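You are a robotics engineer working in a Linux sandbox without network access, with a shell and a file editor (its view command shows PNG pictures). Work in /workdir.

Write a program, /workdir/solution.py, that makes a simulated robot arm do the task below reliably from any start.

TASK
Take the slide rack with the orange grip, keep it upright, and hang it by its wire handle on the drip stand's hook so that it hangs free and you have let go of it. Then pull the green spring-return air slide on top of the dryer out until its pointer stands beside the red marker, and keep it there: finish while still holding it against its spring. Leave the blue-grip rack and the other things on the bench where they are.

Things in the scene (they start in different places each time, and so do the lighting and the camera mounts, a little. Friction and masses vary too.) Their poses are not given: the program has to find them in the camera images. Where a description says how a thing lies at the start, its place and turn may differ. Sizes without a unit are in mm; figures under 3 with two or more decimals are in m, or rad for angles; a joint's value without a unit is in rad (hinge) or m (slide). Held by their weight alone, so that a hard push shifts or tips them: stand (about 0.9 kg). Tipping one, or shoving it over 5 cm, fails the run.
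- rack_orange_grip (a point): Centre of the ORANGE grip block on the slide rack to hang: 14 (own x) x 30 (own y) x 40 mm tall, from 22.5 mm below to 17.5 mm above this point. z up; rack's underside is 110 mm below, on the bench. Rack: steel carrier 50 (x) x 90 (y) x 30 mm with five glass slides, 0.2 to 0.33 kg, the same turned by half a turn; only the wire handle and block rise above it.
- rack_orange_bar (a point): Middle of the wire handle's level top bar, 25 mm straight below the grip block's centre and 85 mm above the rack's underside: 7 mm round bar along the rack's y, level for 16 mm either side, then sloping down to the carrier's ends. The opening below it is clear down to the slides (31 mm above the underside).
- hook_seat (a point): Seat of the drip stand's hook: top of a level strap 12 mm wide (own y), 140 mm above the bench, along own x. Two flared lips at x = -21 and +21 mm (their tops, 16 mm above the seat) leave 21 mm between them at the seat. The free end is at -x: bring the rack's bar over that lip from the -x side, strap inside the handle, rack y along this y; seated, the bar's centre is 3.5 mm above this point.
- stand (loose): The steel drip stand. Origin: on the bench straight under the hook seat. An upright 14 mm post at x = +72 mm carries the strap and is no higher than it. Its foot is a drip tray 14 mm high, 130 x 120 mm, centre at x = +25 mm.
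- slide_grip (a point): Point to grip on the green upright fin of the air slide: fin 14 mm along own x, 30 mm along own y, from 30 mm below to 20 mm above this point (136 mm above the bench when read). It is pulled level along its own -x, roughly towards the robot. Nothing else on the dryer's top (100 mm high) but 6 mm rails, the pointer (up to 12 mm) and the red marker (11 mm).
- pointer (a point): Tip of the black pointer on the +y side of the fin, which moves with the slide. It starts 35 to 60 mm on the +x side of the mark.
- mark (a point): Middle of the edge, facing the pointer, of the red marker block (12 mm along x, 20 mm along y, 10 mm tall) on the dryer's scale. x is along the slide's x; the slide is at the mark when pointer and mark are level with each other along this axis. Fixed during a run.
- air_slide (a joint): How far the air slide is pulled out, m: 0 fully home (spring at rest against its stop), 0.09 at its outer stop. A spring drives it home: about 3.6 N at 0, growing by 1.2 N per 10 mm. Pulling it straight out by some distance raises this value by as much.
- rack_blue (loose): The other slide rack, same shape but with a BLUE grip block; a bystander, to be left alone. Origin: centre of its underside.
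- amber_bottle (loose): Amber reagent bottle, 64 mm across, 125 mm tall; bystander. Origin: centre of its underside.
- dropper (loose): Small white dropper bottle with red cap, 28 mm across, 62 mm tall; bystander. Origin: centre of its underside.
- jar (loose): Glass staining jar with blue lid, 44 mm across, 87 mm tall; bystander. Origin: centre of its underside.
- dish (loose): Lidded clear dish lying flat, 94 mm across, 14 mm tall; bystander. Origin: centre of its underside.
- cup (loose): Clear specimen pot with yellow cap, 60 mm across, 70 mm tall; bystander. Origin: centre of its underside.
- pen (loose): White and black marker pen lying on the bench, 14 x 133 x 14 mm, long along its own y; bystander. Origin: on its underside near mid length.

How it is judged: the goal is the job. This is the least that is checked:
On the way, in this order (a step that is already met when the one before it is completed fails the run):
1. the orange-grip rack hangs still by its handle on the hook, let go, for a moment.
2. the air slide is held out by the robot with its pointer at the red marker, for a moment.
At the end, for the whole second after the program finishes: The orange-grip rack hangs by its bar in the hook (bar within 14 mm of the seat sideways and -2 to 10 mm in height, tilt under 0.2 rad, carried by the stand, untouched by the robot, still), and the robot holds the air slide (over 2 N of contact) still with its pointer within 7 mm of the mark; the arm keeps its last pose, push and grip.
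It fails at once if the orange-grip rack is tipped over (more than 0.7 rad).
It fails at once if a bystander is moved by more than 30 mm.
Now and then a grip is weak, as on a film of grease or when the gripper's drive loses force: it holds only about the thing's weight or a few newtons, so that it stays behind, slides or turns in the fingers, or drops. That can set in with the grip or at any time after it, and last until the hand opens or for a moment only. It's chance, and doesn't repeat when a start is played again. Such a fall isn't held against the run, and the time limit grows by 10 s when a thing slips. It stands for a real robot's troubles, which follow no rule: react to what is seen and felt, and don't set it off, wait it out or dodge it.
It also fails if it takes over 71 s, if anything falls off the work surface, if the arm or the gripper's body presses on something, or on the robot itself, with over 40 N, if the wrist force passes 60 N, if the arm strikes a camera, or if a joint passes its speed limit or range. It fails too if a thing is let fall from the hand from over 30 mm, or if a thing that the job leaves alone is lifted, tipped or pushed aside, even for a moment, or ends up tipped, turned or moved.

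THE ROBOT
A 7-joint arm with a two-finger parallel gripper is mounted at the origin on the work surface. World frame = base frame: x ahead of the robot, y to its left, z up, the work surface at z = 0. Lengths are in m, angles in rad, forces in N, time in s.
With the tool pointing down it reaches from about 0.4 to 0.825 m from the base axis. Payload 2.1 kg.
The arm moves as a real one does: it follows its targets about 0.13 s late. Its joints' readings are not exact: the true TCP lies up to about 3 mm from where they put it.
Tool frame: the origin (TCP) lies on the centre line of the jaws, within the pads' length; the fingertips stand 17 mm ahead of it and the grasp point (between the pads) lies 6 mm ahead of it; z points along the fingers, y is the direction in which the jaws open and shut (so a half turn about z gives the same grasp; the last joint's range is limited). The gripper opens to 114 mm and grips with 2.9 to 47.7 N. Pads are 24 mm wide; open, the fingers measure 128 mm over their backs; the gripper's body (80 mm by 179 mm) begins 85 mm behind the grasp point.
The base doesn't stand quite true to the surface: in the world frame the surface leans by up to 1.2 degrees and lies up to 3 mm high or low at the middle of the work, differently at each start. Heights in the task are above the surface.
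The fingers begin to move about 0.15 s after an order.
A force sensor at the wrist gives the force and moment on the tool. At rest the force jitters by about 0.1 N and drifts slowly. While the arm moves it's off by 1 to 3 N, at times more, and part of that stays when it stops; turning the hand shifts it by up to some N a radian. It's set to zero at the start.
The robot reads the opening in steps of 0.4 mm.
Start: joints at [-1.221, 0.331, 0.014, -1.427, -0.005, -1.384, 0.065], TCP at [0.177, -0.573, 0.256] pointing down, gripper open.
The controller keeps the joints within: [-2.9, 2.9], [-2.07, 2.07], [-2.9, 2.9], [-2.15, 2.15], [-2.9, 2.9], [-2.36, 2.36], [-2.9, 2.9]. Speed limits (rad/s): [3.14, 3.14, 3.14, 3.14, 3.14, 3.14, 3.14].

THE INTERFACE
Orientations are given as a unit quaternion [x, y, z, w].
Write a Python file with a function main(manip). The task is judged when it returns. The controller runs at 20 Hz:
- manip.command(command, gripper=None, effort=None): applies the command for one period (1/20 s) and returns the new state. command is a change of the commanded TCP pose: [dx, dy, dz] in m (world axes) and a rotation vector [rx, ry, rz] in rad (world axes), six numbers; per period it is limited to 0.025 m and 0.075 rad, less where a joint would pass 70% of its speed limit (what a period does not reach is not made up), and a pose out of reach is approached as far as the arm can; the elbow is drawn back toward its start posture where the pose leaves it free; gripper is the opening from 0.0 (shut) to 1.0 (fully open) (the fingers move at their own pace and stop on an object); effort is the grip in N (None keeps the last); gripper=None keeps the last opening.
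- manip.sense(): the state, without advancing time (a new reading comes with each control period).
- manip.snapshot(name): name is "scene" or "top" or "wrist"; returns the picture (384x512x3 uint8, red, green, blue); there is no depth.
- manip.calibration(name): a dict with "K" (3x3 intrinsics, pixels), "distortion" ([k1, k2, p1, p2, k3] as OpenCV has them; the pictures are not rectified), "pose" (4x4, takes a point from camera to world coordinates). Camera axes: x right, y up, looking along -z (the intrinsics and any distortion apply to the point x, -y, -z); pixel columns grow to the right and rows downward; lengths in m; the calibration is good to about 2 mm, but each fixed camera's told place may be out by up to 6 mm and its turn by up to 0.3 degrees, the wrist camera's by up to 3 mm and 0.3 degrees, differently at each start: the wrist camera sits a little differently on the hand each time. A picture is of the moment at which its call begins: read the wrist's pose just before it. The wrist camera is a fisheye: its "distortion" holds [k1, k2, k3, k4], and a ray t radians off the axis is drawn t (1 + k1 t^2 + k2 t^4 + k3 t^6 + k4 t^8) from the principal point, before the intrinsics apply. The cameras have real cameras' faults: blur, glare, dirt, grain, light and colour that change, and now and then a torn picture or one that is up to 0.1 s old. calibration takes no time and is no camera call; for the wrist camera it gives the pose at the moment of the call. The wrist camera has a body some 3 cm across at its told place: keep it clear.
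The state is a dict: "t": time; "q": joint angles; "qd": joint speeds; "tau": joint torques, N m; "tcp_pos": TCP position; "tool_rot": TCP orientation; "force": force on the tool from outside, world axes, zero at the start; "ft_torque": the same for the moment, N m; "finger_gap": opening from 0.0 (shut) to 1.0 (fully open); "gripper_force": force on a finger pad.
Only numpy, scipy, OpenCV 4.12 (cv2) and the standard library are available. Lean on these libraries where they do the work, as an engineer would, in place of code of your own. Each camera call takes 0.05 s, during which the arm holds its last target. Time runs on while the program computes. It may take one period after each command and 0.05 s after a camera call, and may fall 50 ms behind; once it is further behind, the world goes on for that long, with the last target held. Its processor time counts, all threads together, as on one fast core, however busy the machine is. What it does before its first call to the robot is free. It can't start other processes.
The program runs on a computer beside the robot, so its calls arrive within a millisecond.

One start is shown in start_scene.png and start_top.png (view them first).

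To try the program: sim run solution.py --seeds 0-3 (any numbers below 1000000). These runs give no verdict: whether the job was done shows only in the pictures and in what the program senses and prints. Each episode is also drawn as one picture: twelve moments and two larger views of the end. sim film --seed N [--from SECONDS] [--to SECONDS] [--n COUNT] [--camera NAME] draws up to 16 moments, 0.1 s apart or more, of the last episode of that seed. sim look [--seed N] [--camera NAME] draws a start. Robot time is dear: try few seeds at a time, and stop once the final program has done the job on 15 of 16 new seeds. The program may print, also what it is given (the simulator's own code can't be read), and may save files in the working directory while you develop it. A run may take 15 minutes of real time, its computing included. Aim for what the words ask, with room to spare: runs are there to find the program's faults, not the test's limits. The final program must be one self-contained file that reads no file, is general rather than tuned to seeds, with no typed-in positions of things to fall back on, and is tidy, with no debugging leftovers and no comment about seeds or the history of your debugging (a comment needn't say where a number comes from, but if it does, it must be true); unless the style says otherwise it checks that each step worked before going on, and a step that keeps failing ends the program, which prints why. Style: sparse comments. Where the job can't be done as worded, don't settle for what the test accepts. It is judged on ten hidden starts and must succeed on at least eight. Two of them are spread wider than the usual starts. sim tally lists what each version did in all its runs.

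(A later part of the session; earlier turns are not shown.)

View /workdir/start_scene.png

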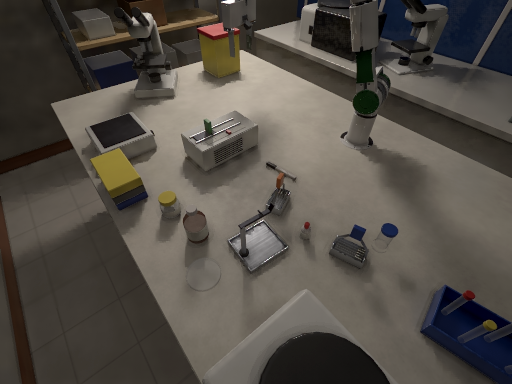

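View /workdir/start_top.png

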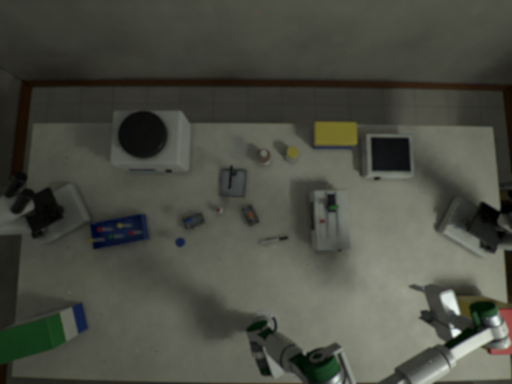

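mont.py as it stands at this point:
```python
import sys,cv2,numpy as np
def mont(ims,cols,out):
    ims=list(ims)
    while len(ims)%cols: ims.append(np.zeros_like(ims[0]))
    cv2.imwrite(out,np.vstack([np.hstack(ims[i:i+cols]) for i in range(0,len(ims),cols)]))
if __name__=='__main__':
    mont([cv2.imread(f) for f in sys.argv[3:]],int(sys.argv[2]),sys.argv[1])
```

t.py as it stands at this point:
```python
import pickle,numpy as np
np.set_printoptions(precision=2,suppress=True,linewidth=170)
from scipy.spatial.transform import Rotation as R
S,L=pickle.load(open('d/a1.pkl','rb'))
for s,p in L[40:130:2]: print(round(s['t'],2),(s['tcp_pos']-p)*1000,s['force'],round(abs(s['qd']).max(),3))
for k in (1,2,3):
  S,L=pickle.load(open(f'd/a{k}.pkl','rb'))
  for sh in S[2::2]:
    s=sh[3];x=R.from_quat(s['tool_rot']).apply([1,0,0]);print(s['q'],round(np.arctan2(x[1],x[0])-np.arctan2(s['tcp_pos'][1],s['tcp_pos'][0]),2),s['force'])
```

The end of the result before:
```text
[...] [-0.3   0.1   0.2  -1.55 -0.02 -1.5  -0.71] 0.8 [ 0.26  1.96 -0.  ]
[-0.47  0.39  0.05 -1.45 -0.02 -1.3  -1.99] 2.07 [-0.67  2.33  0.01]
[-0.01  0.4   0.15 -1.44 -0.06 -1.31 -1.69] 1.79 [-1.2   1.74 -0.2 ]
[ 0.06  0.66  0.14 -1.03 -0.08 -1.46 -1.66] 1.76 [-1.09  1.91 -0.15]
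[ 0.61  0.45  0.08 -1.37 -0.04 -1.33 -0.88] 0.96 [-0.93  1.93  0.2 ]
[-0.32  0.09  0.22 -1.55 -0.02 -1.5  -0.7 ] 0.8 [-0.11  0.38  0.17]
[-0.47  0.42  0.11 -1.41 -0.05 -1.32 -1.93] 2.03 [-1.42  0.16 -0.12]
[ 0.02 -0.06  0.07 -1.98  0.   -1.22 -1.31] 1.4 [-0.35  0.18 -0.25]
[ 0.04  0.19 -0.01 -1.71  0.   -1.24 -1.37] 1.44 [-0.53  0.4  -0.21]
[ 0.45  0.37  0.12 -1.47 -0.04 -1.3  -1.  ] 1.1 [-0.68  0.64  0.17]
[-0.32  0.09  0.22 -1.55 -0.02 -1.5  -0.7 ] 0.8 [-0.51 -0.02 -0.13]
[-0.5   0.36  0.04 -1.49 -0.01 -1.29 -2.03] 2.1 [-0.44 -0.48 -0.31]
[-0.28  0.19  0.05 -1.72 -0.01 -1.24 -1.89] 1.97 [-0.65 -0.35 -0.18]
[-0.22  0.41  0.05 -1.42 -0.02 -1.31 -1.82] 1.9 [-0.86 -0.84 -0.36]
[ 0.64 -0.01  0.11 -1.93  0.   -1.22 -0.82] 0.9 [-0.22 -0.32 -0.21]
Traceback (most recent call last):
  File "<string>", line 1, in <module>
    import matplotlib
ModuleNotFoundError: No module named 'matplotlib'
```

```bash
cd /workdir; cat > vis.py <<'E'
"""Hang the orange-grip rack on the drip stand, then hold the dryer's air slide at its red marker.

Things are found roughly by a vote between the three cameras, then measured by fitting
their outlines to close wrist pictures. Lengths are in m, angles in rad, forces in N.
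"""
from collections import namedtuple
from itertools import product

import cv2
import numpy as np
from scipy import ndimage
from scipy.optimize import least_squares
from scipy.spatial.transform import Rotation as Rot
from scipy.stats import qmc

cv2.setNumThreads(1)

PERIOD = 0.05
WORK_X, WORK_Y = (0.22, 0.90), (-0.52, 0.58)
HUES = {"orange": (10, 7), "green": (62, 24), "red": (179, 8)}
CHANNELS = {"orange": (1, -0.5, -0.5), "green": (-0.5, 1, -0.5), "red": (1, -0.5, -0.5)}
TRIALS = qmc.Sobol(6, scramble=False).random(4096) * 2 - 1

BLOCK_HEIGHT = 0.110
BAR_DROP = 0.025
SEAT_HEIGHT = 0.140
BAR_RADIUS = 0.0035
FIN_HEIGHT = 0.136
MARKER_HEIGHT = 0.106


class Failure(Exception):
    """A step did not work."""


def wrap(angle, period=2 * np.pi):
    return (angle + period / 2) % period - period / 2


def bearing(p):
    return np.arctan2(p[1], p[0])


def turned(yaw):
    return Rot.from_euler("z", yaw)


class Pose(namedtuple("Pose", "pos rot")):
    def at(self, points):
        return self.pos + self.rot.apply(points)

    def local(self, points):
        return self.rot.inv().apply(points - self.pos)

    def moved(self, step):
        return Pose(self.at(step[:3]), self.rot * Rot.from_rotvec(step[3:]))

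    @property
    def yaw(self):
        return bearing(self.rot.apply([1, 0, 0]))

    @property
    def tilt(self):
        return np.arccos(np.clip(self.rot.apply([0, 0, 1])[2], -1, 1))


# ---------------------------------------------------------------- shapes

Part = namedtuple("Part", "corners colour weight")


def box(x, y, z):
    return np.array(list(product(x, y, z))) / 1000


def lip(side):
    profile = [(10.5, 0), (12.5, -3), (20, 16), (23, 14)]
    return np.array([(side * x, y, z) for x, z in profile for y in (-6, 6)]) / 1000


# A part hides those listed after it.
RACK = [Part(box((-7, 7), (-15, 15), (-22.5, 17.5)), "orange", 1),
        Part(box((-25, 25), (-45, 45), (-110, -80)), "dark", 0.3)]
HOOK = [Part(lip(-1), "dark", 1.5), Part(lip(1), "dark", 1),
        Part(box((-12, 79), (-6, 6), (-4, 0)), "dark", 1),
        Part(box((-40, 90), (-60, 60), (-140, -126)), "dark", 0.3)]
FIN = [Part(box((-7, 7), (-15, 15), (-30, 20)), "green", 1)]
MARKER = [Part(box((-6, 6), (-10, 10), (-5, 5)), "red", 1)]


# ---------------------------------------------------------------- seeing

class View:
    """A picture, balanced so that the bench is grey at level 1, with its calibration."""

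    def __init__(self, image, calibration):
        self.K = np.asarray(calibration["K"], float)
        self.D = np.asarray(calibration["distortion"], float)
        pose = np.array(calibration["pose"], float)
        self.axes, self.eye = pose[:3, :3] * [1, -1, -1], pose[:3, 3]
        self.lens = cv2.fisheye if len(self.D) == 4 else cv2
        middle = image[110:280:3, 140:380:3].reshape(-1, 3).astype(float)
        level = middle.sum(axis=1)
        bench = np.median(middle[level >= np.median(level)], axis=0)
        self.image = (image / np.maximum(bench, 1)).astype(np.float32)

    def project(self, points):
        points = np.asarray(points, float)
        local = ((points.reshape(-1, 3) - self.eye) @ self.axes).reshape(-1, 1, 3)
        pixels = self.lens.projectPoints(local, np.zeros(3), np.zeros(3), self.K, self.D)[0]
        return pixels.reshape(points.shape[:-1] + (2,)).astype(np.float32)

    def on_plane(self, pixel, z):
        xy = self.lens.undistortPoints(np.array(pixel, float).reshape(1, 1, 2), self.K, self.D)
        ray = self.axes @ np.append(xy, 1)
        return self.eye + ray * (z - self.eye[2]) / ray[2]

    def sample(self, colour, pixels):
        """How strongly each pixel shows the colour."""
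        rgb = cv2.remap(self.image, pixels.astype(np.float32), None, cv2.INTER_LINEAR,
                        borderMode=cv2.BORDER_REPLICATE)
        grey = rgb.mean(axis=2)
        return -np.log(grey + 0.15) if colour == "dark" else rgb @ CHANNELS[colour] / (grey + 0.3)

    def blobs(self, colour, z, size):
        """Patches of a colour as (strength, place), taking them to be at height z and about size across."""
        hue, sat, value = cv2.split(cv2.cvtColor(cv2.GaussianBlur(self.image, (0, 0), 0.8), cv2.COLOR_RGB2HSV))
        centre, spread = HUES[colour]
        strength = sat * value / (value + 0.3) * (np.abs(wrap(hue / 2 - centre, 180)) < spread)
        mask = (strength > 0.1) & (strength > 0.5 * cv2.dilate(strength, np.ones((7, 7))))
        _, labels, stats, centres = cv2.connectedComponentsWithStats(mask.astype(np.uint8))
        areas = stats[:, cv2.CC_STAT_AREA]
        totals = np.bincount(labels.ravel(), strength.ravel())
        found = []
        for i in np.flatnonzero(areas[1:] >= 6) + 1:
            p = self.on_plane(centres[i], z)
            misfit = np.log(np.sqrt(areas[i]) * np.linalg.norm(p - self.eye) / self.K[0, 0] / size)
            if WORK_X[0] < p[0] < WORK_X[1] and WORK_Y[0] < p[1] < WORK_Y[1] and abs(misfit) < 0.8:
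                found.append((totals[i] / areas[i] * np.exp(-2 * misfit ** 2), p))
        return found


def spot(views, colour, z, size, near=None, within=np.inf):
    """The place of the coloured block on which at least two views agree best."""
    seen = [[(s, p) for s, p in view.blobs(colour, z, size) if near is None or np.linalg.norm(p - near) < within]
            for view in views]
    best, place = 0, None
    for _, anchor in sum(seen, []):
        agreeing = [[b for b in blobs if np.linalg.norm(b[1] - anchor) < 0.03] for blobs in seen]
        scores, places = zip(*(max(blobs, key=lambda b: b[0]) for blobs in agreeing if blobs))
        if len(scores) > 1 and sum(scores) > best:
            best, place = sum(scores), np.average(places, axis=0, weights=scores)
    if place is None:
        raise Failure(f"the {colour} block is not in sight")
    return place


def spot_hook(views):
    """Rough pose of the hook's seat: a tray's outline on the bench with a thin dark strap above it."""
    cell, half = 0.005, 22
    gx, gy = np.meshgrid(np.arange(*WORK_X, cell), np.arange(*WORK_Y, cell), indexing="ij")

    def plan(view, z):
        return view.sample("dark", view.project(np.dstack([gx, gy, np.full_like(gx, z)])))

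    def along(image, yaw, a, b):
        kernel = np.zeros((2 * half + 1,) * 2, np.float32)
        cells = np.rint(np.linspace(a, b, 40) @ turned(yaw).as_matrix()[:2, :2].T / cell).astype(int) + half
        kernel[cells[:, 0], cells[:, 1]] = 1
        return cv2.filter2D(image.astype(np.float32), -1, kernel / kernel.sum(), borderType=cv2.BORDER_CONSTANT)

    slopes = [np.gradient(cv2.GaussianBlur(plan(view, 0.01), (0, 0), 0.7)) for view in views]
    thin = [cv2.morphologyEx(plan(view, SEAT_HEIGHT), cv2.MORPH_TOPHAT, np.ones((7, 7))) for view in views]
    thin = np.median([cv2.dilate(np.tanh(t / 0.4), np.ones((3, 3))) for t in thin], axis=0)
    best, pose = 0, None
    for yaw in np.radians(np.arange(-72, 73, 6)):
        c, s = np.cos(yaw), np.sin(yaw)
        facing = np.mean([np.tanh((np.abs(c * u + s * v) - np.abs(c * v - s * u)) / 0.05) for u, v in slopes], axis=0)
        facing = cv2.GaussianBlur(facing, (0, 0), 0.8)
        sides = [along(facing, yaw, (x, -0.05), (x, 0.05)) for x in (-0.04, 0.09)]
        sides += [along(-facing, yaw, (-0.03, y), (0.08, y)) for y in (-0.06, 0.06)]
        score = (np.mean(sides, axis=0) + np.min(sides, axis=0)) * along(thin, yaw, (-0.02, 0), (0.07, 0))
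        i = np.unravel_index(score.argmax(), score.shape)
        if score[i] > best:
            best, pose = score[i], Pose(np.array([gx[i], gy[i], SEAT_HEIGHT]), turned(yaw))
    print("spot hook", best)  #D
    if best < 0.05:
        raise Failure("the drip stand is not in sight")
    return pose


REACH, SUBPIXEL = 30, 4
OFFSETS = np.arange(-REACH * SUBPIXEL, REACH * SUBPIXEL + 1) / SUBPIXEL


def outline(view, corners, covers):
    """Points on a convex part's outline outside the covers, with their outward normals in the picture."""
    pixels = view.project(corners)
    hull = cv2.convexHull(pixels, returnPoints=False).ravel()
    points, tangents = [], []
    for i, j in zip(hull, np.roll(hull, -1)):
        count = min(int(np.linalg.norm(pixels[j] - pixels[i]) / 2), 16)
        for t in np.linspace(0, 1, count + 2)[1:-1]:
            points.append(corners[i] + t * (corners[j] - corners[i]))
            tangents.append(0.05 * (corners[j] - corners[i]))
    if not points:
        return np.empty((0, 3)), np.empty((0, 2))
    points = np.array(points)
    pixels = view.project(points)
    normals = (view.project(points + tangents) - pixels)[:, ::-1] * [1, -1]
    normals /= np.linalg.norm(normals, axis=1, keepdims=True)
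    free = [all(cv2.pointPolygonTest(cover, p, False) < 0 for cover in covers) for p in (pixels + normals).tolist()]
    return points[free], normals[free]


def edge_profiles(views, parts, pose):
    """For each outline point: edge strength along its normal, its shift per change of pose, its weight and part."""
    rows = []
    for view in views:
        hulls = [cv2.convexHull(view.project(pose.at(part.corners))) for part in parts]
        for k, part in enumerate(parts):
            points, normals = outline(view, pose.at(part.corners), hulls[:k])
            if not len(points):
                continue
            pixels = view.project(points)
            values = view.sample(part.colour, pixels[:, None] + OFFSETS[:, None] * normals[:, None])
            fall = -SUBPIXEL * ndimage.gaussian_filter1d(values, 0.7 * SUBPIXEL, order=1)
            local = pose.local(points)
            nudged = view.project([pose.moved(step).at(local) for step in np.eye(6) * 1e-3])
            shift = ((nudged - pixels) * normals).sum(axis=2).T / 1e-3
            rows.append((fall / (np.abs(fall) + 0.12), shift, np.full(len(points), part.weight), np.full(len(points), k)))
    if not rows:
        raise Failure("the thing to be measured is out of view")
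    return [np.concatenate(column) for column in zip(*rows)]


def fit(views, parts, pose, spread):
    """Fit a pose, looking within spread (own axes: three shifts, three turns).

    Returns the pose and the share of the outline that lies on an edge.
    """
    spread = np.array(spread, float)
    for scale in (1, 0.35):
        edges, shift, weight, _ = edge_profiles(views, parts, pose)
        wide = ndimage.maximum_filter1d(edges, int(3 * scale * SUBPIXEL) | 1)
        wide = ndimage.gaussian_filter1d(wide, scale * SUBPIXEL)
        steps = TRIALS[:int(len(TRIALS) * scale)] * spread * scale
        index = np.clip((steps @ shift.T + REACH) * SUBPIXEL, 0, len(OFFSETS) - 1).astype(int)
        pose = pose.moved(steps[(wide[np.arange(len(wide)), index] @ weight).argmax()])
    for window in (2.5, 1.5):
        edges, shift, weight, _ = edge_profiles(views, parts, pose)
        peaks = np.where(edges == ndimage.maximum_filter1d(edges, 3), edges, 0) * np.exp(-0.5 * (OFFSETS / window) ** 2)
        offset, trust = OFFSETS[peaks.argmax(axis=1)], peaks.max(axis=1)
        gain = np.sqrt(trust * weight)
        A, b = np.vstack([shift * spread * gain[:, None], np.eye(6)]), np.r_[offset * gain, np.zeros(6)]
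        solution = least_squares(lambda x: A @ x - b, np.zeros(6), lambda x: A.copy(), loss="soft_l1", f_scale=0.3)
        pose = pose.moved(solution.x * spread)
    FITS.append((views, parts, pose))  #D
    return pose, np.average(np.minimum(trust / 0.25, 1), weights=weight)


def measure(name, views, parts, guesses, spread):
    pose, quality = max((fit(views, parts, guess, spread) for guess in guesses), key=lambda result: result[1])
    print(name, pose.pos * 1000, pose.rot.as_euler("xyz"), round(quality, 2))  #D
    if quality < 0.4:
        raise Failure(f"the {name} cannot be made out")
    return pose


def rail_heading(views, fin):
    """The heading along which the dryer's top, with its rails, shows the sharpest stripes."""
    strip = np.stack(np.meshgrid(np.arange(-0.10, 0.06, 0.005), np.arange(-0.032, 0.032, 0.001), [-0.031]), -1)[:, :, 0]

    def sharpness(yaw):
        points = fin + strip @ turned(yaw).as_matrix().T
        return sum(np.sum(np.diff(view.sample("dark", view.project(points)).mean(axis=1)) ** 2) for view in views)

    rough = max(np.arange(-0.9, 0.9, 0.04), key=sharpness)
    return max(rough + np.arange(-0.04, 0.04, 0.004), key=sharpness)
FITS = []  #D
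E
cat > dr.py <<'E'
import cv2,numpy as np
def draw(v,parts,pose,size=(480,360),z=None):
    P=np.vstack([v.project(pose.at(p.corners)) for p in parts]);c=np.rint((P.max(0)+P.min(0))/2)
    z=z or min(8,min(size/(np.ptp(P,axis=0)+20)))
    M=np.array([[z,0,size[0]/2-z*c[0]],[0,z,size[1]/2-z*c[1]]],float)
    im=cv2.warpAffine(np.clip(np.maximum(v.image,0)**.7*200,0,255).astype(np.uint8)[...,::-1],M,size,flags=cv2.INTER_CUBIC)
    for p in parts:
        C=pose.at(p.corners);h=cv2.convexHull(v.project(C),returnPoints=False).ravel()
        for i,j in zip(h,np.roll(h,-1)):
            for q in v.project(np.linspace(C[i],C[j],10))@M[:,:2].T+M[:,2]: cv2.circle(im,tuple(np.rint(q).astype(int)),1,(255,255,0),-1)
    return im
E
cat > t.py <<'E'
import pickle,time
from vis import *
from dr import draw
from mont import mont
np.set_printoptions(precision=3,suppress=True)
o=[];o2=[]
for s in (1,2,3):
    S,L=pickle.load(open(f'd/a{s}.pkl','rb'));V=[View(x[1],x[2]) for x in S]
    T=[time.process_time()]
    r=spot(V[:3],'orange',.11,.028);g=spot(V[:3],'green',.133,.03);T+=[time.process_time()];h=spot_hook(V[:3]);print(r,g,h.pos,h.yaw);T+=[time.process_time()]
    h=measure('hook',V[6:9],HOOK,[h],[.015,.015,.01,0,0,.12]);T+=[time.process_time()]
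    r=spot(V[9:12],'orange',.11,.028)
    r=measure('rack',V[9:12],RACK,[Pose(r,turned(y)) for y in np.arange(4)*np.pi/4],[.006,.006,.01,0,0,.45]);T+=[time.process_time()]
    g=spot(V[3:6],'green',.133,.03);y=rail_heading(V[3:6],g);T+=[time.process_time()]
    f=measure('fin',V[3:6],FIN,[Pose(g,turned(y))],[.008,.008,.01,0,0,0])
    m=spot(V[3:6],'red',.106,.017,f.pos,.12);m=measure('mark',V[3:6],MARKER,[Pose(m,f.rot)],[.006,.006,.01,0,0,0]);print('rel',f.local(m.pos)*1000,np.diff(T))
    for v in V[3:6]:
        xs=np.arange(-.006,.006,.0002);pts=np.stack(np.meshgrid(xs,np.arange(.028,.034,.001),[-.025]),-1)[:,:,0];print('ptr',xs[v.sample('dark',v.project(f.pos+pts@f.rot.as_matrix().T)).mean(0).argmax()].round(4))
    o+=[draw(v,HOOK,h) for v in V[6:9]]
    o2+=[draw(v,RACK,r,(300,300)) for v in V[9:12:2]]+[draw(v,FIN,f,(300,300)) for v in V[3:5]]+[draw(V[3],MARKER,m,(300,300))]
mont(o,3,'m1.png');mont(o2,5,'m2.png')
E
OPENBLAS_NUM_THREADS=1 python3 t.py
```

View /workdir/m1.png

View /workdir/m2.png

```text
spot hook 0.7458497
[0.528 0.371 0.11 ] [ 0.544 -0.301  0.133] [0.675 0.08  0.14 ] 0.20943951023931953
hook [670.734  69.72  135.185] [0.    0.    0.237] 0.97
rack [529.214 367.735 106.303] [0.    0.    0.845] 1.0
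fin [ 543.796 -310.823  132.932] [ 0.     0.    -0.028] 0.97
mark [ 498.59  -264.013  104.808] [ 0.     0.    -0.028] 0.98
rel [-46.499  45.526 -28.124] [0.053 0.488 0.184 0.387 0.122]
ptr 0.0002
ptr 0.0004
ptr -0.0
spot hook 1.1022173
[0.545 0.281 0.11 ] [ 0.573 -0.288  0.133] [0.465 0.03  0.14 ] -0.20943951023931953
hook [460.989  18.537 135.769] [ 0.     0.    -0.192] 0.97
rack [543.912 277.523 107.276] [0.    0.    0.497] 0.96
fin [ 571.445 -291.421  126.637] [ 0.     0.    -0.216] 0.85
mark [ 528.902 -235.767   97.402] [ 0.     0.    -0.216] 1.0
rel [-53.483  45.243 -29.235] [0.055 0.531 0.16  0.369 0.118]
ptr -0.0
ptr -0.0002
ptr -0.0
spot hook 0.7194859
[0.334 0.263 0.11 ] [ 0.519 -0.311  0.133] [ 0.555 -0.105  0.14 ] 0.0
hook [ 550.923 -116.042  134.732] [0.    0.    0.052] 0.99
rack [329.85  264.614  99.64 ] [0.    0.    2.967] 0.98
fin [ 518.431 -314.892  128.466] [ 0.     0.    -0.164] 0.99
mark [ 484.664 -263.939   98.419] [ 0.     0.    -0.164] 1.0
rel [-41.633  44.757 -30.047] [0.056 0.515 0.166 0.364 0.118]
ptr 0.0004
ptr 0.0002
ptr 0.0002
```

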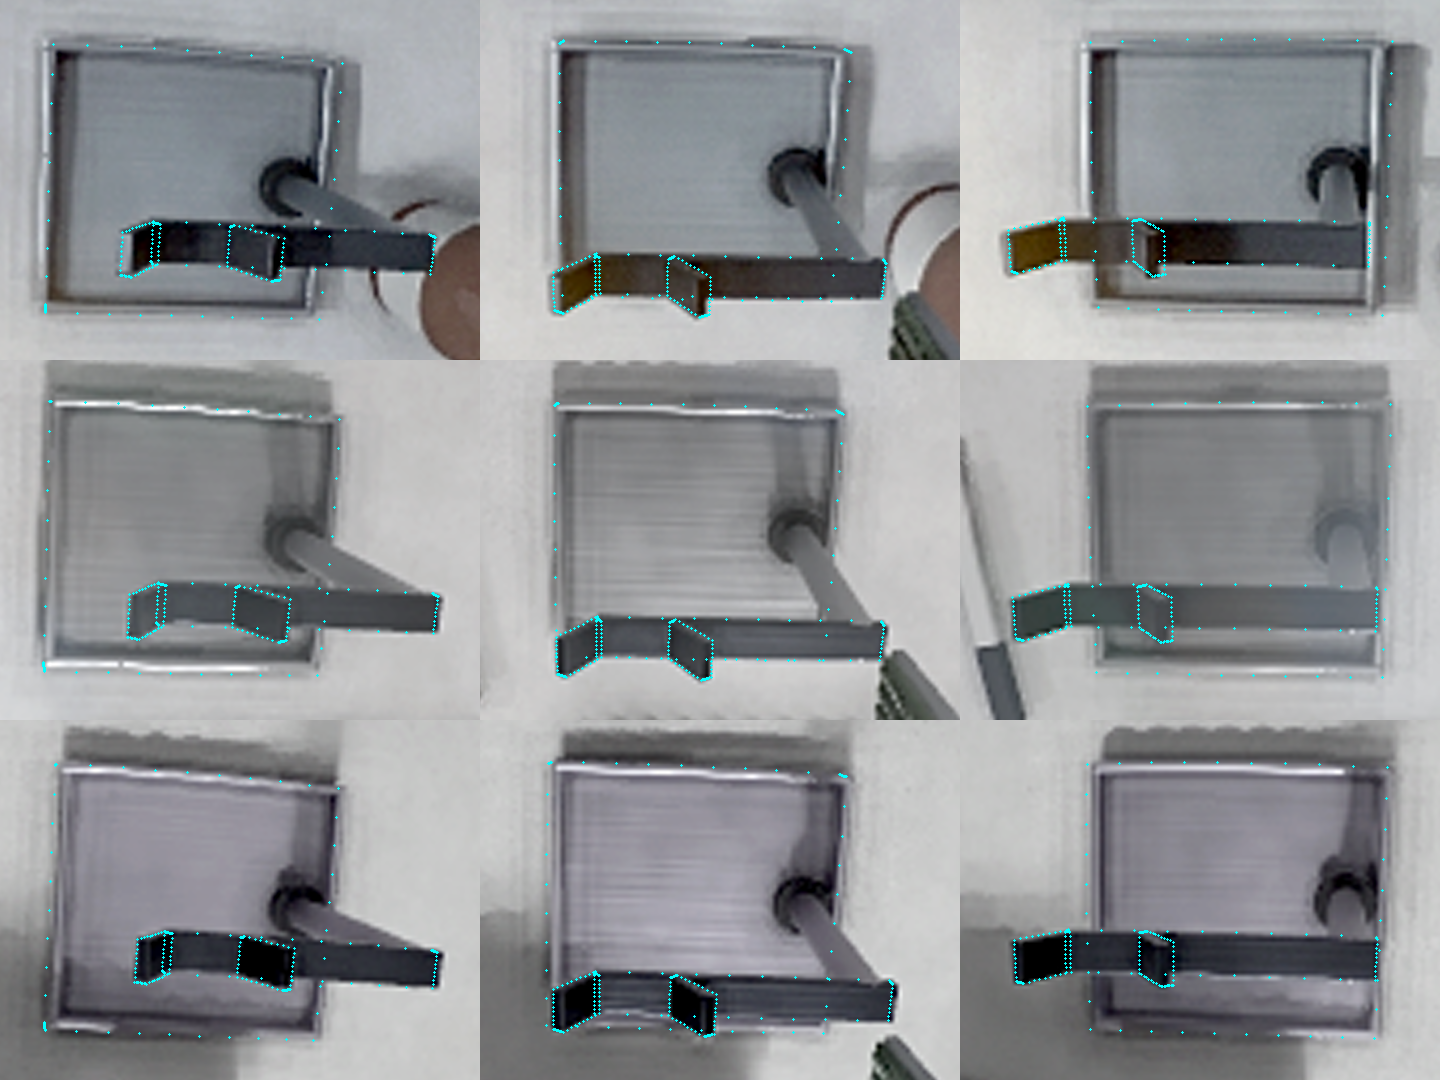

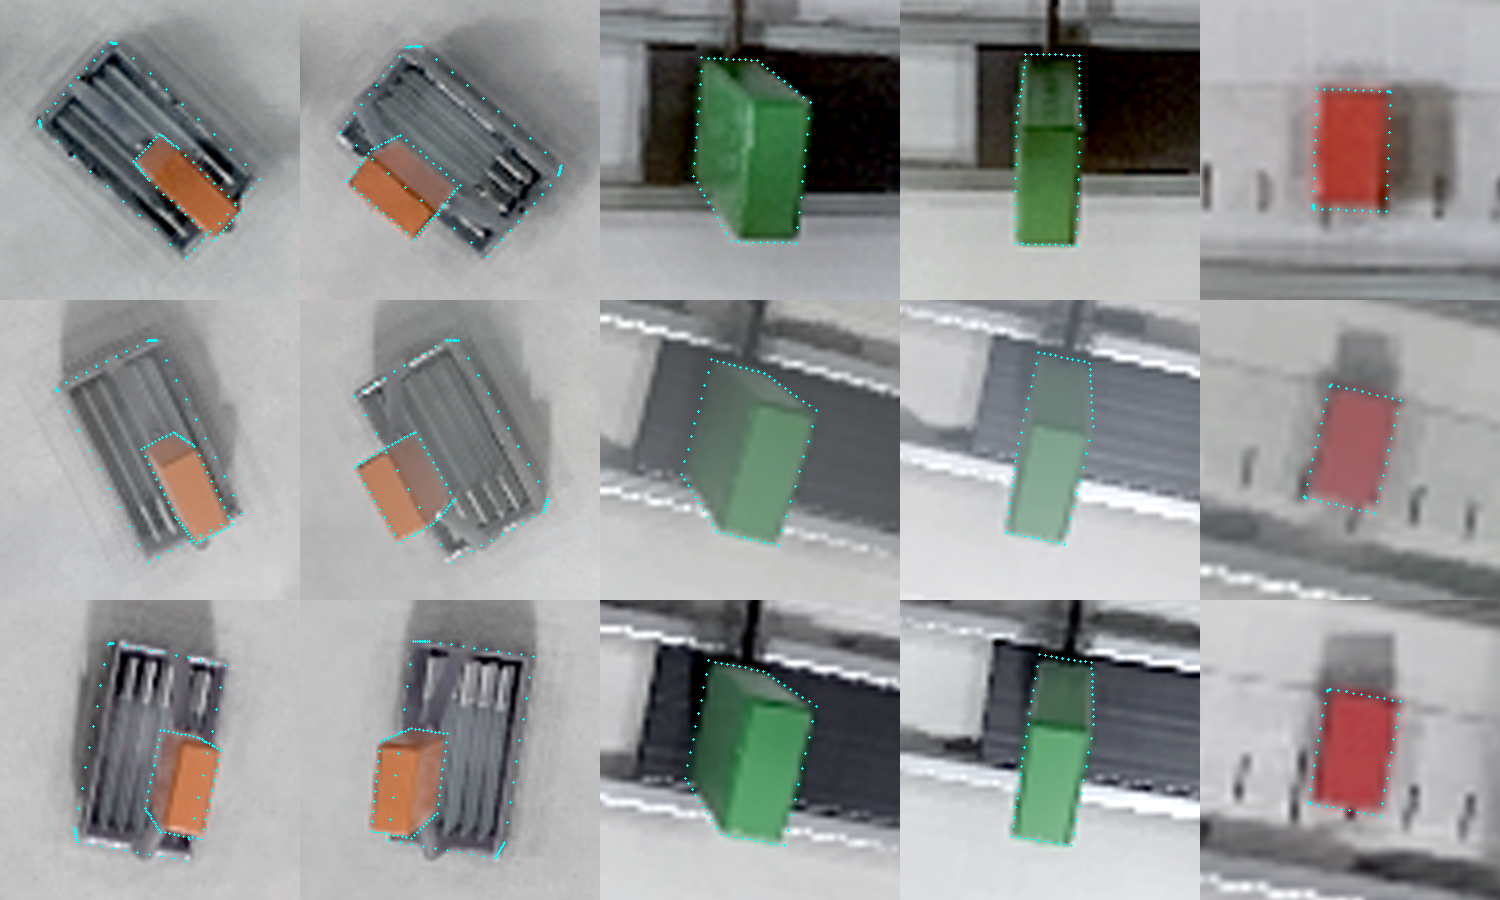

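```bash
cd /workdir; cat > task.py <<'E'


# ---------------------------------------------------------------- moving

JAW_SPAN = 0.114
GRASP_AHEAD = 0.006
GRIP_FORCE = 38.0
TOOL_IN_HAND = Rot.from_euler("xz", [np.pi, np.pi / 2])
LOOK_HEIGHT = 0.205
CLEAR_HEIGHT = 0.235
CARRY_HEIGHT = 0.285


def twist(pose):
    """Roughly how far the last joint is from the middle of its range with the hand at this pose."""
    return wrap(pose.yaw + np.pi / 2 - bearing(pose.pos))


def raised(pose, dz):
    return Pose(pose.pos + [0, 0, dz], pose.rot)


def at_height(pose, z):
    return raised(pose, z - pose.pos[2])


class Arm:
    """Works in the hand's frame: origin at the grasp point, x across the jaws, y towards the camera, z up."""

    def __init__(self, manip):
        self.manip = manip
        self.state = manip.sense()
        self.target = self.hand

    @property
    def hand(self):
        tool = Pose(np.array(self.state["tcp_pos"]), Rot.from_quat(self.state["tool_rot"]))
        return Pose(tool.at([0, 0, GRASP_AHEAD]), tool.rot * TOOL_IN_HAND.inv())

    @property
    def gap(self):
        return self.state["finger_gap"] * JAW_SPAN

    @property
    def force(self):
        return np.array(self.state["force"])

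    def step(self, target=None, **grip):
        target = target or self.target
        change = np.r_[target.pos - self.target.pos, (target.rot * self.target.rot.inv()).as_rotvec()]
        self.state = self.manip.command(change, **grip)
        self.target = target
        LOG.append((self.state, target.pos))  #D

    def wait(self, seconds):
        """Hold still; returns the mean force felt."""
        forces = []
        for _ in range(round(seconds / PERIOD)):
            self.step()
            forces.append(self.force)
        return np.mean(forces, axis=0)

    def move(self, goal, speed=0.25, until=lambda: False):
        """Minimum-jerk straight move; returns False if `until` cut it short."""
        start = self.target
        length = np.linalg.norm(goal.pos - start.pos)
        spin = twist(goal) - twist(start)
        turn = spin + bearing(goal.pos) - bearing(start.pos)
        lean_a, lean_b = ((turned(-p.yaw) * p.rot).as_rotvec() for p in (start, goal))
        angle = max(abs(turn), 0.7 * abs(spin)) + np.linalg.norm(lean_b - lean_a)
        seconds = max(length / speed, np.sqrt(6 * length), angle / 0.75, np.sqrt(angle), 0.15)
        for u in np.linspace(0, 1, int(seconds / PERIOD) + 2)[1:]:
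            s = u ** 3 * (10 - 15 * u + 6 * u ** 2)
            self.step(Pose(start.pos + s * (goal.pos - start.pos),
                           turned(start.yaw + s * turn) * Rot.from_rotvec(lean_a + s * (lean_b - lean_a))))
            if until():
                return False
        return True

    def reach(self, goal):
        """Move through free space and make up for what the controller left undone."""
        self.move(goal)
        self.wait(0.3)
        if np.linalg.norm(self.hand.pos - goal.pos) > 0.003 or (self.hand.rot * goal.rot.inv()).magnitude() > 0.015:
            print("resync", (self.hand.pos - goal.pos) * 1000)  #D
            self.synchronise()
            self.move(goal)
            self.wait(0.25)

    def synchronise(self):
        """Take the controller's target to be the pose about which the hand is settling."""
        places = []
        for _ in range(12):
            self.step()
            places.append(self.hand.pos)
        self.target = Pose(np.mean(places, axis=0), self.hand.rot)

    def rise(self, z):
        if self.target.pos[2] < z - 0.002:
            self.move(at_height(self.target, z))

    def approach(self, goal):
        """Lower the open hand around something, backing off if it meets an obstacle."""
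        start, rest = self.target, self.force
        if not self.move(goal, 0.08, lambda: np.linalg.norm(self.force - rest) > 9):
            self.move(start)
            raise Failure("the fingers met an obstacle")
        self.wait(0.15)

    def set_jaws(self, gap, effort=GRIP_FORCE):
        self.step(gripper=gap / JAW_SPAN, effort=effort)

    def open(self, gap):
        self.set_jaws(gap)
        for _ in range(40):
            self.step()
            if self.gap > gap - 0.002:
                return
        raise Failure("the jaws do not open")

    def grip(self):
        """Close gently on a 14 mm block, then squeeze."""
        self.set_jaws(0, 10.0)
        for _ in range(30):
            self.step()
            if self.gap < 0.016:
                break
        self.set_jaws(0)
        self.wait(0.35)
        if not self.holding():
            raise Failure(f"the jaws closed to {1000 * self.gap:.0f} mm, not on the block")

    def holding(self):
        return 0.010 < self.gap < 0.017

    def look(self, camera="wrist", frames=3):
        calibration = self.manip.calibration(camera)
        pictures = [self.manip.snapshot(camera) for _ in range(frames)]
        view = View(np.mean(pictures, axis=0, dtype=np.float32), calibration)  #D
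        view.raw = (camera, np.mean(pictures, axis=0, dtype=np.float32).round().astype(np.uint8), calibration, self.state); SHOTS.append(view.raw); view.n = len(SHOTS) - 1  #D
        return view  #D
        return View(np.mean(pictures, axis=0, dtype=np.float32), calibration)

    def look_from(self, frame, offsets, z):
        """Wrist views with the hand at height z and at level offsets from a frame."""
        views = []
        for dx, dy in offsets:
            xy = frame.at([dx, dy, 0])[:2]
            xy *= np.clip(np.linalg.norm(xy), 0.37, 0.79) / np.linalg.norm(xy)
            self.reach(Pose(np.append(xy, z), turned(frame.yaw)))
            views.append(self.look())
        return views


# ---------------------------------------------------------------- the job

GRIP_ABOVE = 0.004
HANGING = np.array([0, 0, BAR_RADIUS + BAR_DROP])


def easiest_turn(pose):
    """Of a rack's two equivalent frames, the one that asks less of the wrist."""
    return min(pose, Pose(pose.pos, pose.rot * turned(np.pi)), key=lambda p: abs(twist(p) - 1.0))


class Job:
    def __init__(self, manip):
        self.arm = Arm(manip)
        self.overview = self.hook = self.fin_place = self.rack_place = None

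    def run(self):
        for step in (self.survey, self.hang_rack, self.hold_slide):
            for attempt in range(4):
                try:
                    print("T", step.__name__, self.arm.state["t"])  #D
                    step(attempt)
                    break
                except Failure as failure:
                    print(f"{step.__name__}: {failure}")
                    self.let_go()
            else:
                print(f"Stopped: {step.__name__} keeps failing.")
                return
        print("Done: the rack hangs on the hook and the slide is held at the marker.")

    def let_go(self):
        self.arm.open(max(self.arm.gap, 0.026))
        self.arm.wait(0.15)
        self.arm.rise(CLEAR_HEIGHT)
        self.arm.set_jaws(JAW_SPAN)

    def survey(self, attempt):
        arm = self.arm
        if attempt == 0:
            self.overview = [arm.look("top"), arm.look("scene")]
        vantage = Pose(np.array([0.42, 0.1 * attempt - 0.08, 0.32]), turned(-1.1))
        arm.move(vantage, 0.3)
        arm.wait(0.2)
        arm.synchronise()
        self.overview.append(arm.look())
        self.hook = spot_hook(self.overview)
        self.rack_place = spot(self.overview, "orange", BLOCK_HEIGHT, 0.028)
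        self.fin_place = spot(self.overview, "green", FIN_HEIGHT, 0.03)

    def hang_rack(self, attempt):
        views = self.measure_hook(LOOK_HEIGHT if attempt == 0 else CLEAR_HEIGHT)
        if attempt:
            if self.hangs(views):
                return
            views += [self.arm.look("top"), self.arm.look("scene")]
            self.rack_place = spot(views, "orange", BLOCK_HEIGHT, 0.028)
        held = self.pick(self.measure_rack())
        self.place(held)
        self.let_go()
        SWING(self)  #D
        if not self.hangs(self.arm.look_from(self.hook, [(0, 0), (-0.06, -0.07)], CLEAR_HEIGHT)):
            raise Failure("the rack is not hanging in the hook's seat")

    def measure_hook(self, z):
        views = self.arm.look_from(self.hook, [(0.0, -0.14), (0.07, -0.05), (-0.04, -0.03)], z)
        self.hook = measure("hook", views, HOOK, [self.hook], [0.018, 0.018, 0.012, 0, 0, 0.12])
        hook = measure("hook", views, HOOK, [self.hook], [0.004, 0.004, 0.005, 0.02, 0.02, 0.03])
        self.hook = Pose(hook.pos, turned(hook.yaw))
        return views

    def measure_rack(self):
        arm = self.arm
        first = arm.look_from(Pose(self.rack_place, arm.target.rot), [(0, -0.09)], arm.target.pos[2])
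        place = spot(first * 2, "orange", self.rack_place[2], 0.028, self.rack_place, 0.04)
        guesses = [Pose(place, turned(yaw)) for yaw in np.arange(4) * np.pi / 4]
        rack = easiest_turn(measure("rack", first, RACK, guesses, [0.008, 0.008, 0.004, 0, 0, 0.45]))
        views = arm.look_from(rack, [(-0.07, -0.08), (0, 0)], arm.target.pos[2])
        return measure("rack", views, RACK, [rack], [0.008, 0.008, 0.014, 0, 0, 0.15])

    def in_hand(self, held, spread):
        """Refresh the rack's pose in the hand's frame from a wrist picture."""
        if not self.arm.holding():
            raise Failure("the rack slipped out of the fingers")
        hand = self.arm.hand
        guess = Pose(hand.at(held.pos), hand.rot * held.rot)
        rack = measure("held rack", [self.arm.look(frames=2)], RACK, [guess], spread)
        print("   held", hand.local(rack.pos) * 1000, (hand.rot.inv() * rack.rot).as_rotvec(), self.arm.force, self.arm.state["gripper_force"], self.arm.state["t"])  #D
        return Pose(hand.local(rack.pos), hand.rot.inv() * rack.rot)

    def pick(self, rack):
        """Grip the rack and lift it a little to try the grip; returns its pose in the hand."""
        arm = self.arm
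        grasp = raised(rack, GRIP_ABOVE)
        arm.set_jaws(0.045)
        arm.approach(grasp)
        for _ in range(3):
            arm.grip()
            held = self.in_hand(Pose(arm.hand.local(rack.pos), Rot.identity()), [0.006, 0.005, 0, 0, 0, 0])
            arm.move(raised(grasp, 0.014))
            arm.wait(0.25)
            lifted = self.in_hand(held, [0, 0, 0.016, 0, 0, 0])
            slid = held.pos[2] - lifted.pos[2]
            if slid < 0.003:
                return held
            print(f"The rack slid {1000 * slid:.0f} mm in the fingers; gripping it again.")
            arm.move(raised(grasp, slid))
            arm.open(0.04)
            arm.approach(grasp)
        raise Failure("the rack keeps sliding in the fingers")

    def place(self, held):
        """Carry the rack to the hook's free end, thread its handle over the lip and seat it."""
        arm, hook = self.arm, self.hook

        def bar_at(x, z):
            return Pose(hook.at([x, 0, z]) - hook.rot.apply(held.at([0, 0, -BAR_DROP])), hook.rot)

        def carry(goal, speed=0.25):
            if not arm.move(goal, speed, lambda: not arm.holding()):
                raise Failure("the rack slipped out of the fingers")

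        outside, over = -0.060, 0.034
        carry(at_height(arm.target, CARRY_HEIGHT))
        carry(at_height(bar_at(outside, over), CARRY_HEIGHT))
        carry(bar_at(outside, over))
        arm.wait(0.2)
        held = self.in_hand(held, [0, 0.001, 0.02, 0.1, 0, 0])
        carry(bar_at(0, over), 0.07)
        carry(bar_at(0, BAR_RADIUS + 0.009), 0.05)
        arm.wait(0.15)
        rest = arm.wait(0.2)
        while arm.force[2] - rest[2] < 2.5:
            if arm.target.pos[2] < bar_at(0, -0.008).pos[2]:
                raise Failure("the hook's seat was not felt")
            arm.step(raised(arm.target, -0.0005))
        print("seat felt", hook.local(arm.hand.at(held.at([0, 0, -BAR_DROP]))) * 1000, arm.force - rest, arm.wait(0.2) - rest, arm.state["t"])  #D

    def hangs(self, views):
        seated = Pose(self.hook.at(HANGING), self.hook.rot)
        rack, quality = fit(views, RACK, seated, [0.012, 0.012, 0.012, 0.15, 0.1, 0.15])
        off = np.abs(seated.local(rack.pos))
        print("hangs", seated.local(rack.pos) * 1000, (seated.rot.inv() * rack.rot).as_rotvec(), quality)  #D
        return quality > 0.5 and np.all(off < [0.011, 0.009, 0.007]) and rack.tilt < 0.15

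    def hold_slide(self, attempt):
        arm = self.arm
        first = arm.look_from(Pose(self.fin_place, turned(0)), [(-0.06, -0.02)], CLEAR_HEIGHT)
        place = spot(first * 2, "green", FIN_HEIGHT - 0.005, 0.03, self.fin_place, 0.04)
        fin = Pose(place, turned(rail_heading(first, place)))
        views = first + arm.look_from(fin, [(0.03, -0.11), (0, 0)], LOOK_HEIGHT)
        fin = measure("fin", views, FIN, [fin], [0.008, 0.008, 0.014, 0, 0, 0])
        fin = Pose(fin.pos, turned(rail_heading(views, fin.pos)))
        beside = fin.at([-0.05, 0.045, MARKER_HEIGHT - FIN_HEIGHT])
        marker = Pose(spot(views, "red", beside[2], 0.017, beside, 0.05), fin.rot)
        marker = measure("marker", views, MARKER, [marker], [0.005, 0.005, 0.002, 0, 0, 0])
        print("pull", fin.local(marker.pos) * 1000)  #D

        # Aiming a little short of the fin lets it give way as the jaws close, instead of jamming on its stop.
        home = Pose(fin.at([-0.003, 0, 0]), fin.rot)
        arm.set_jaws(0.045)
        arm.approach(home)
        arm.grip()
        left = home.local(marker.pos)[0]
        for _ in range(5):
            arm.move(Pose(arm.target.at([left, 0, 0]), fin.rot), 0.04, lambda: not arm.holding())
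            arm.wait(0.4)
            if not arm.holding():
                break
            view = [arm.look()]
            pulled = Pose(fin.at([fin.local(arm.hand.pos)[0], 0, 0]), fin.rot)
            pulled = measure("fin", view, FIN, [pulled], [0.008, 0.004, 0, 0, 0, 0])
            marker = measure("marker", view, MARKER, [marker], [0.008, 0.005, 0, 0, 0, 0])
            left = pulled.local(marker.pos)[0]
            print("left", left * 1000, arm.force, arm.gap, arm.state["gripper_force"], arm.state["q"][6])  #D
            if abs(left) < 0.001 and arm.holding():
                return
        arm.move(home, 0.05)
        raise Failure("the slide did not stay at the marker")


def main(manip):
    Job(manip).run()
E
cat > dev.py <<'E'

import pickle
LOG=[];SHOTS=[]
np.set_printoptions(precision=3,suppress=True,linewidth=200)
def SWING(job):
    pass
def main(manip):
    key=int(abs(manip.calibration('top')['pose'][0][3])*1e9)%1000000
    try:
        job=Job(manip);job.run()
    finally:
        print('key',key,'t',manip.sense()['t'])
        names={id(RACK):'RACK',id(HOOK):'HOOK',id(FIN):'FIN',id(MARKER):'MARKER'}
        F=[([v.n for v in vs],names.get(id(p),'RACK'),po.pos,po.rot.as_quat()) for vs,p,po in FITS]
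        pickle.dump((SHOTS,LOG,F),open('/workdir/d/%d.pkl'%key,'wb'))
E
cat > mk.sh <<'E'
cat vis.py task.py dev.py > run_dev.py
cat vis.py task.py | grep -v '#D$' > solution.py
E
sh mk.sh; sim run run_dev.py --seeds 1-2
```

```text
seed 1: ran (36.5 s, 0.5 s of it while the program computed)
  peaks (forces smoothed over 0.04 s; joint_speed as a share of its limit): {'wrist_N': 11.64, 'joint_speed': 0.39}
  printed:
    T survey 0.0
    spot hook 0.7443874
    T hang_rack 3.45
    hook [670.986  70.236 135.18 ] [0.    0.    0.237] 0.94
    hook [671.397  70.391 135.417] [-0.01   0.009  0.234] 0.94
    rack [529.312 367.204 110.269] [0.    0.    0.833] 0.99
    rack [531.593 367.738 104.652] [0.    0.    0.872] 0.99
    held rack [531.049 365.82  104.654] [0.001 0.001 0.876] 0.93
       held [-1.938 -1.122 -3.348] [0. 0. 0.] [-1.687  1.586 -0.809] 37.98340559005737 15.55
    held rack [531.522 365.997 118.818] [0.001 0.001 0.877] 0.94
       held [-1.938 -1.122 -2.717] [0. 0. 0.] [-2.012  1.519 -2.07 ] 37.983707785606384 16.2
    held rack [614.165  56.182 194.279] [-0.035 -0.     0.24 ] 0.98
       held [-1.938 -2.808 -3.887] [-0.035 -0.     0.   ] [-1.514  2.077 -1.797] 37.983351945877075 19.65
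    seat felt [ 0.9    0.343 -0.185] [-0.23   0.479  3.801] [-1.251  0.455  6.621] 23.15
    hangs [-6.495  5.096  0.433] [-0.049  0.092  0.056] 0.9129095914376653
    T hold_slide 26.05
    fin [ 543.313 -310.681  133.355] [ 0.     0.    -0.032] 0.98
    marker [ 498.386 -263.99   106.716] [ 0.     0.    -0.028] 1.0
    pull [-46.217  45.415 -26.64 ]
    fin [ 501.189 -311.605  133.355] [ 0.     0.    -0.028] 0.61
    marker [ 498.665 -263.109  106.716] [ 0.     0.    -0.028] 1.0
    left -3.880792923394681 [ 8.031 -2.176  0.507] 0.014079813281662851 37.88456307782326 -2.043728716046347
    fin [ 497.63  -310.932  133.355] [ 0.     0.    -0.028] 0.62
    marker [ 498.607 -263.195  106.716] [ 0.     0.    -0.028] 1.0
    left -0.3600973264709064 [ 8.517 -2.384  0.132] 0.014079813281662851 37.90771087689791 -2.0463875001946303
    Done: the rack hangs on the hook and the slide is held at the marker.
    key 538663 t 35.2
seed 2: ran (35.88 s, 0.48 s of it while the program computed)
  peaks (forces smoothed over 0.04 s; joint_speed as a share of its limit): {'wrist_N': 13.3, 'joint_speed': 0.45}
  printed:
    T survey 0.0
    spot hook 1.0891664
    T hang_rack 3.45
    hook [460.852  18.933 137.318] [ 0.     0.    -0.189] 0.96
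    hook [460.929  19.232 137.56 ] [ 0.039  0.001 -0.195] 0.96
    rack [542.405 277.642 100.013] [0.    0.    0.464] 0.98
    rack [545.125 278.96  107.628] [0.    0.    0.487] 0.97
    held rack [546.04  277.639 107.628] [-0.     0.002  0.485] 0.9
       held [ 0.86  -1.532 -3.455] [0. 0. 0.] [-0.774  0.186 -0.218] 37.85355269908905 14.7333
    held rack [546.473 278.102 120.381] [0.    0.002 0.487] 0.93
       held [ 0.86  -1.532 -4.119] [0. 0. 0.] [-0.741  0.588 -2.407] 37.853872776031494 15.3833
    held rack [402.587  31.419 195.593] [-0.058 -0.003 -0.191] 0.96
       held [ 0.86  -2.522 -5.222] [-0.059  0.    -0.   ] [-0.286  0.846 -2.336] 37.853270173072815 18.7833
    seat felt [ 0.053  0.107 -2.134] [-0.119  0.117  3.758] [-0.103  0.272  6.778] 22.4333
    hangs [-0.541  3.836 -3.197] [-0.049 -0.028  0.   ] 0.9569898040817755
    T hold_slide 25.3333
    fin [ 570.835 -291.05   128.709] [ 0.     0.    -0.216] 0.85
    marker [ 529.01  -235.689   99.739] [ 0.     0.    -0.216] 1.0
    pull [-52.719  45.11  -28.971]
    fin [ 523.64  -280.659  128.709] [ 0.     0.    -0.216] 0.81
    marker [ 527.893 -236.129   99.739] [ 0.     0.    -0.216] 1.0
    left -5.390420642386422 [ 8.195 -3.866 -7.503] 0.014079813281662851 38.00636887550354 -1.7947386639505554
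    fin [ 518.704 -279.523  128.709] [ 0.     0.    -0.216] 0.81
    marker [ 527.756 -236.344   99.739] [ 0.     0.    -0.216] 1.0
    left -0.4121570570958889 [ 9.219 -4.01  -7.92 ] 0.014079813281662851 38.01312446594238 -1.7965772876991828
    Done: the rack hangs on the hook and the slide is held at the marker.
    key 627101 t 34.5833
seed 1 drawn, picture: /workdir/pics/film_6_1.png
seed 2 drawn, picture: /workdir/pics/film_6_2.png
2 run
```

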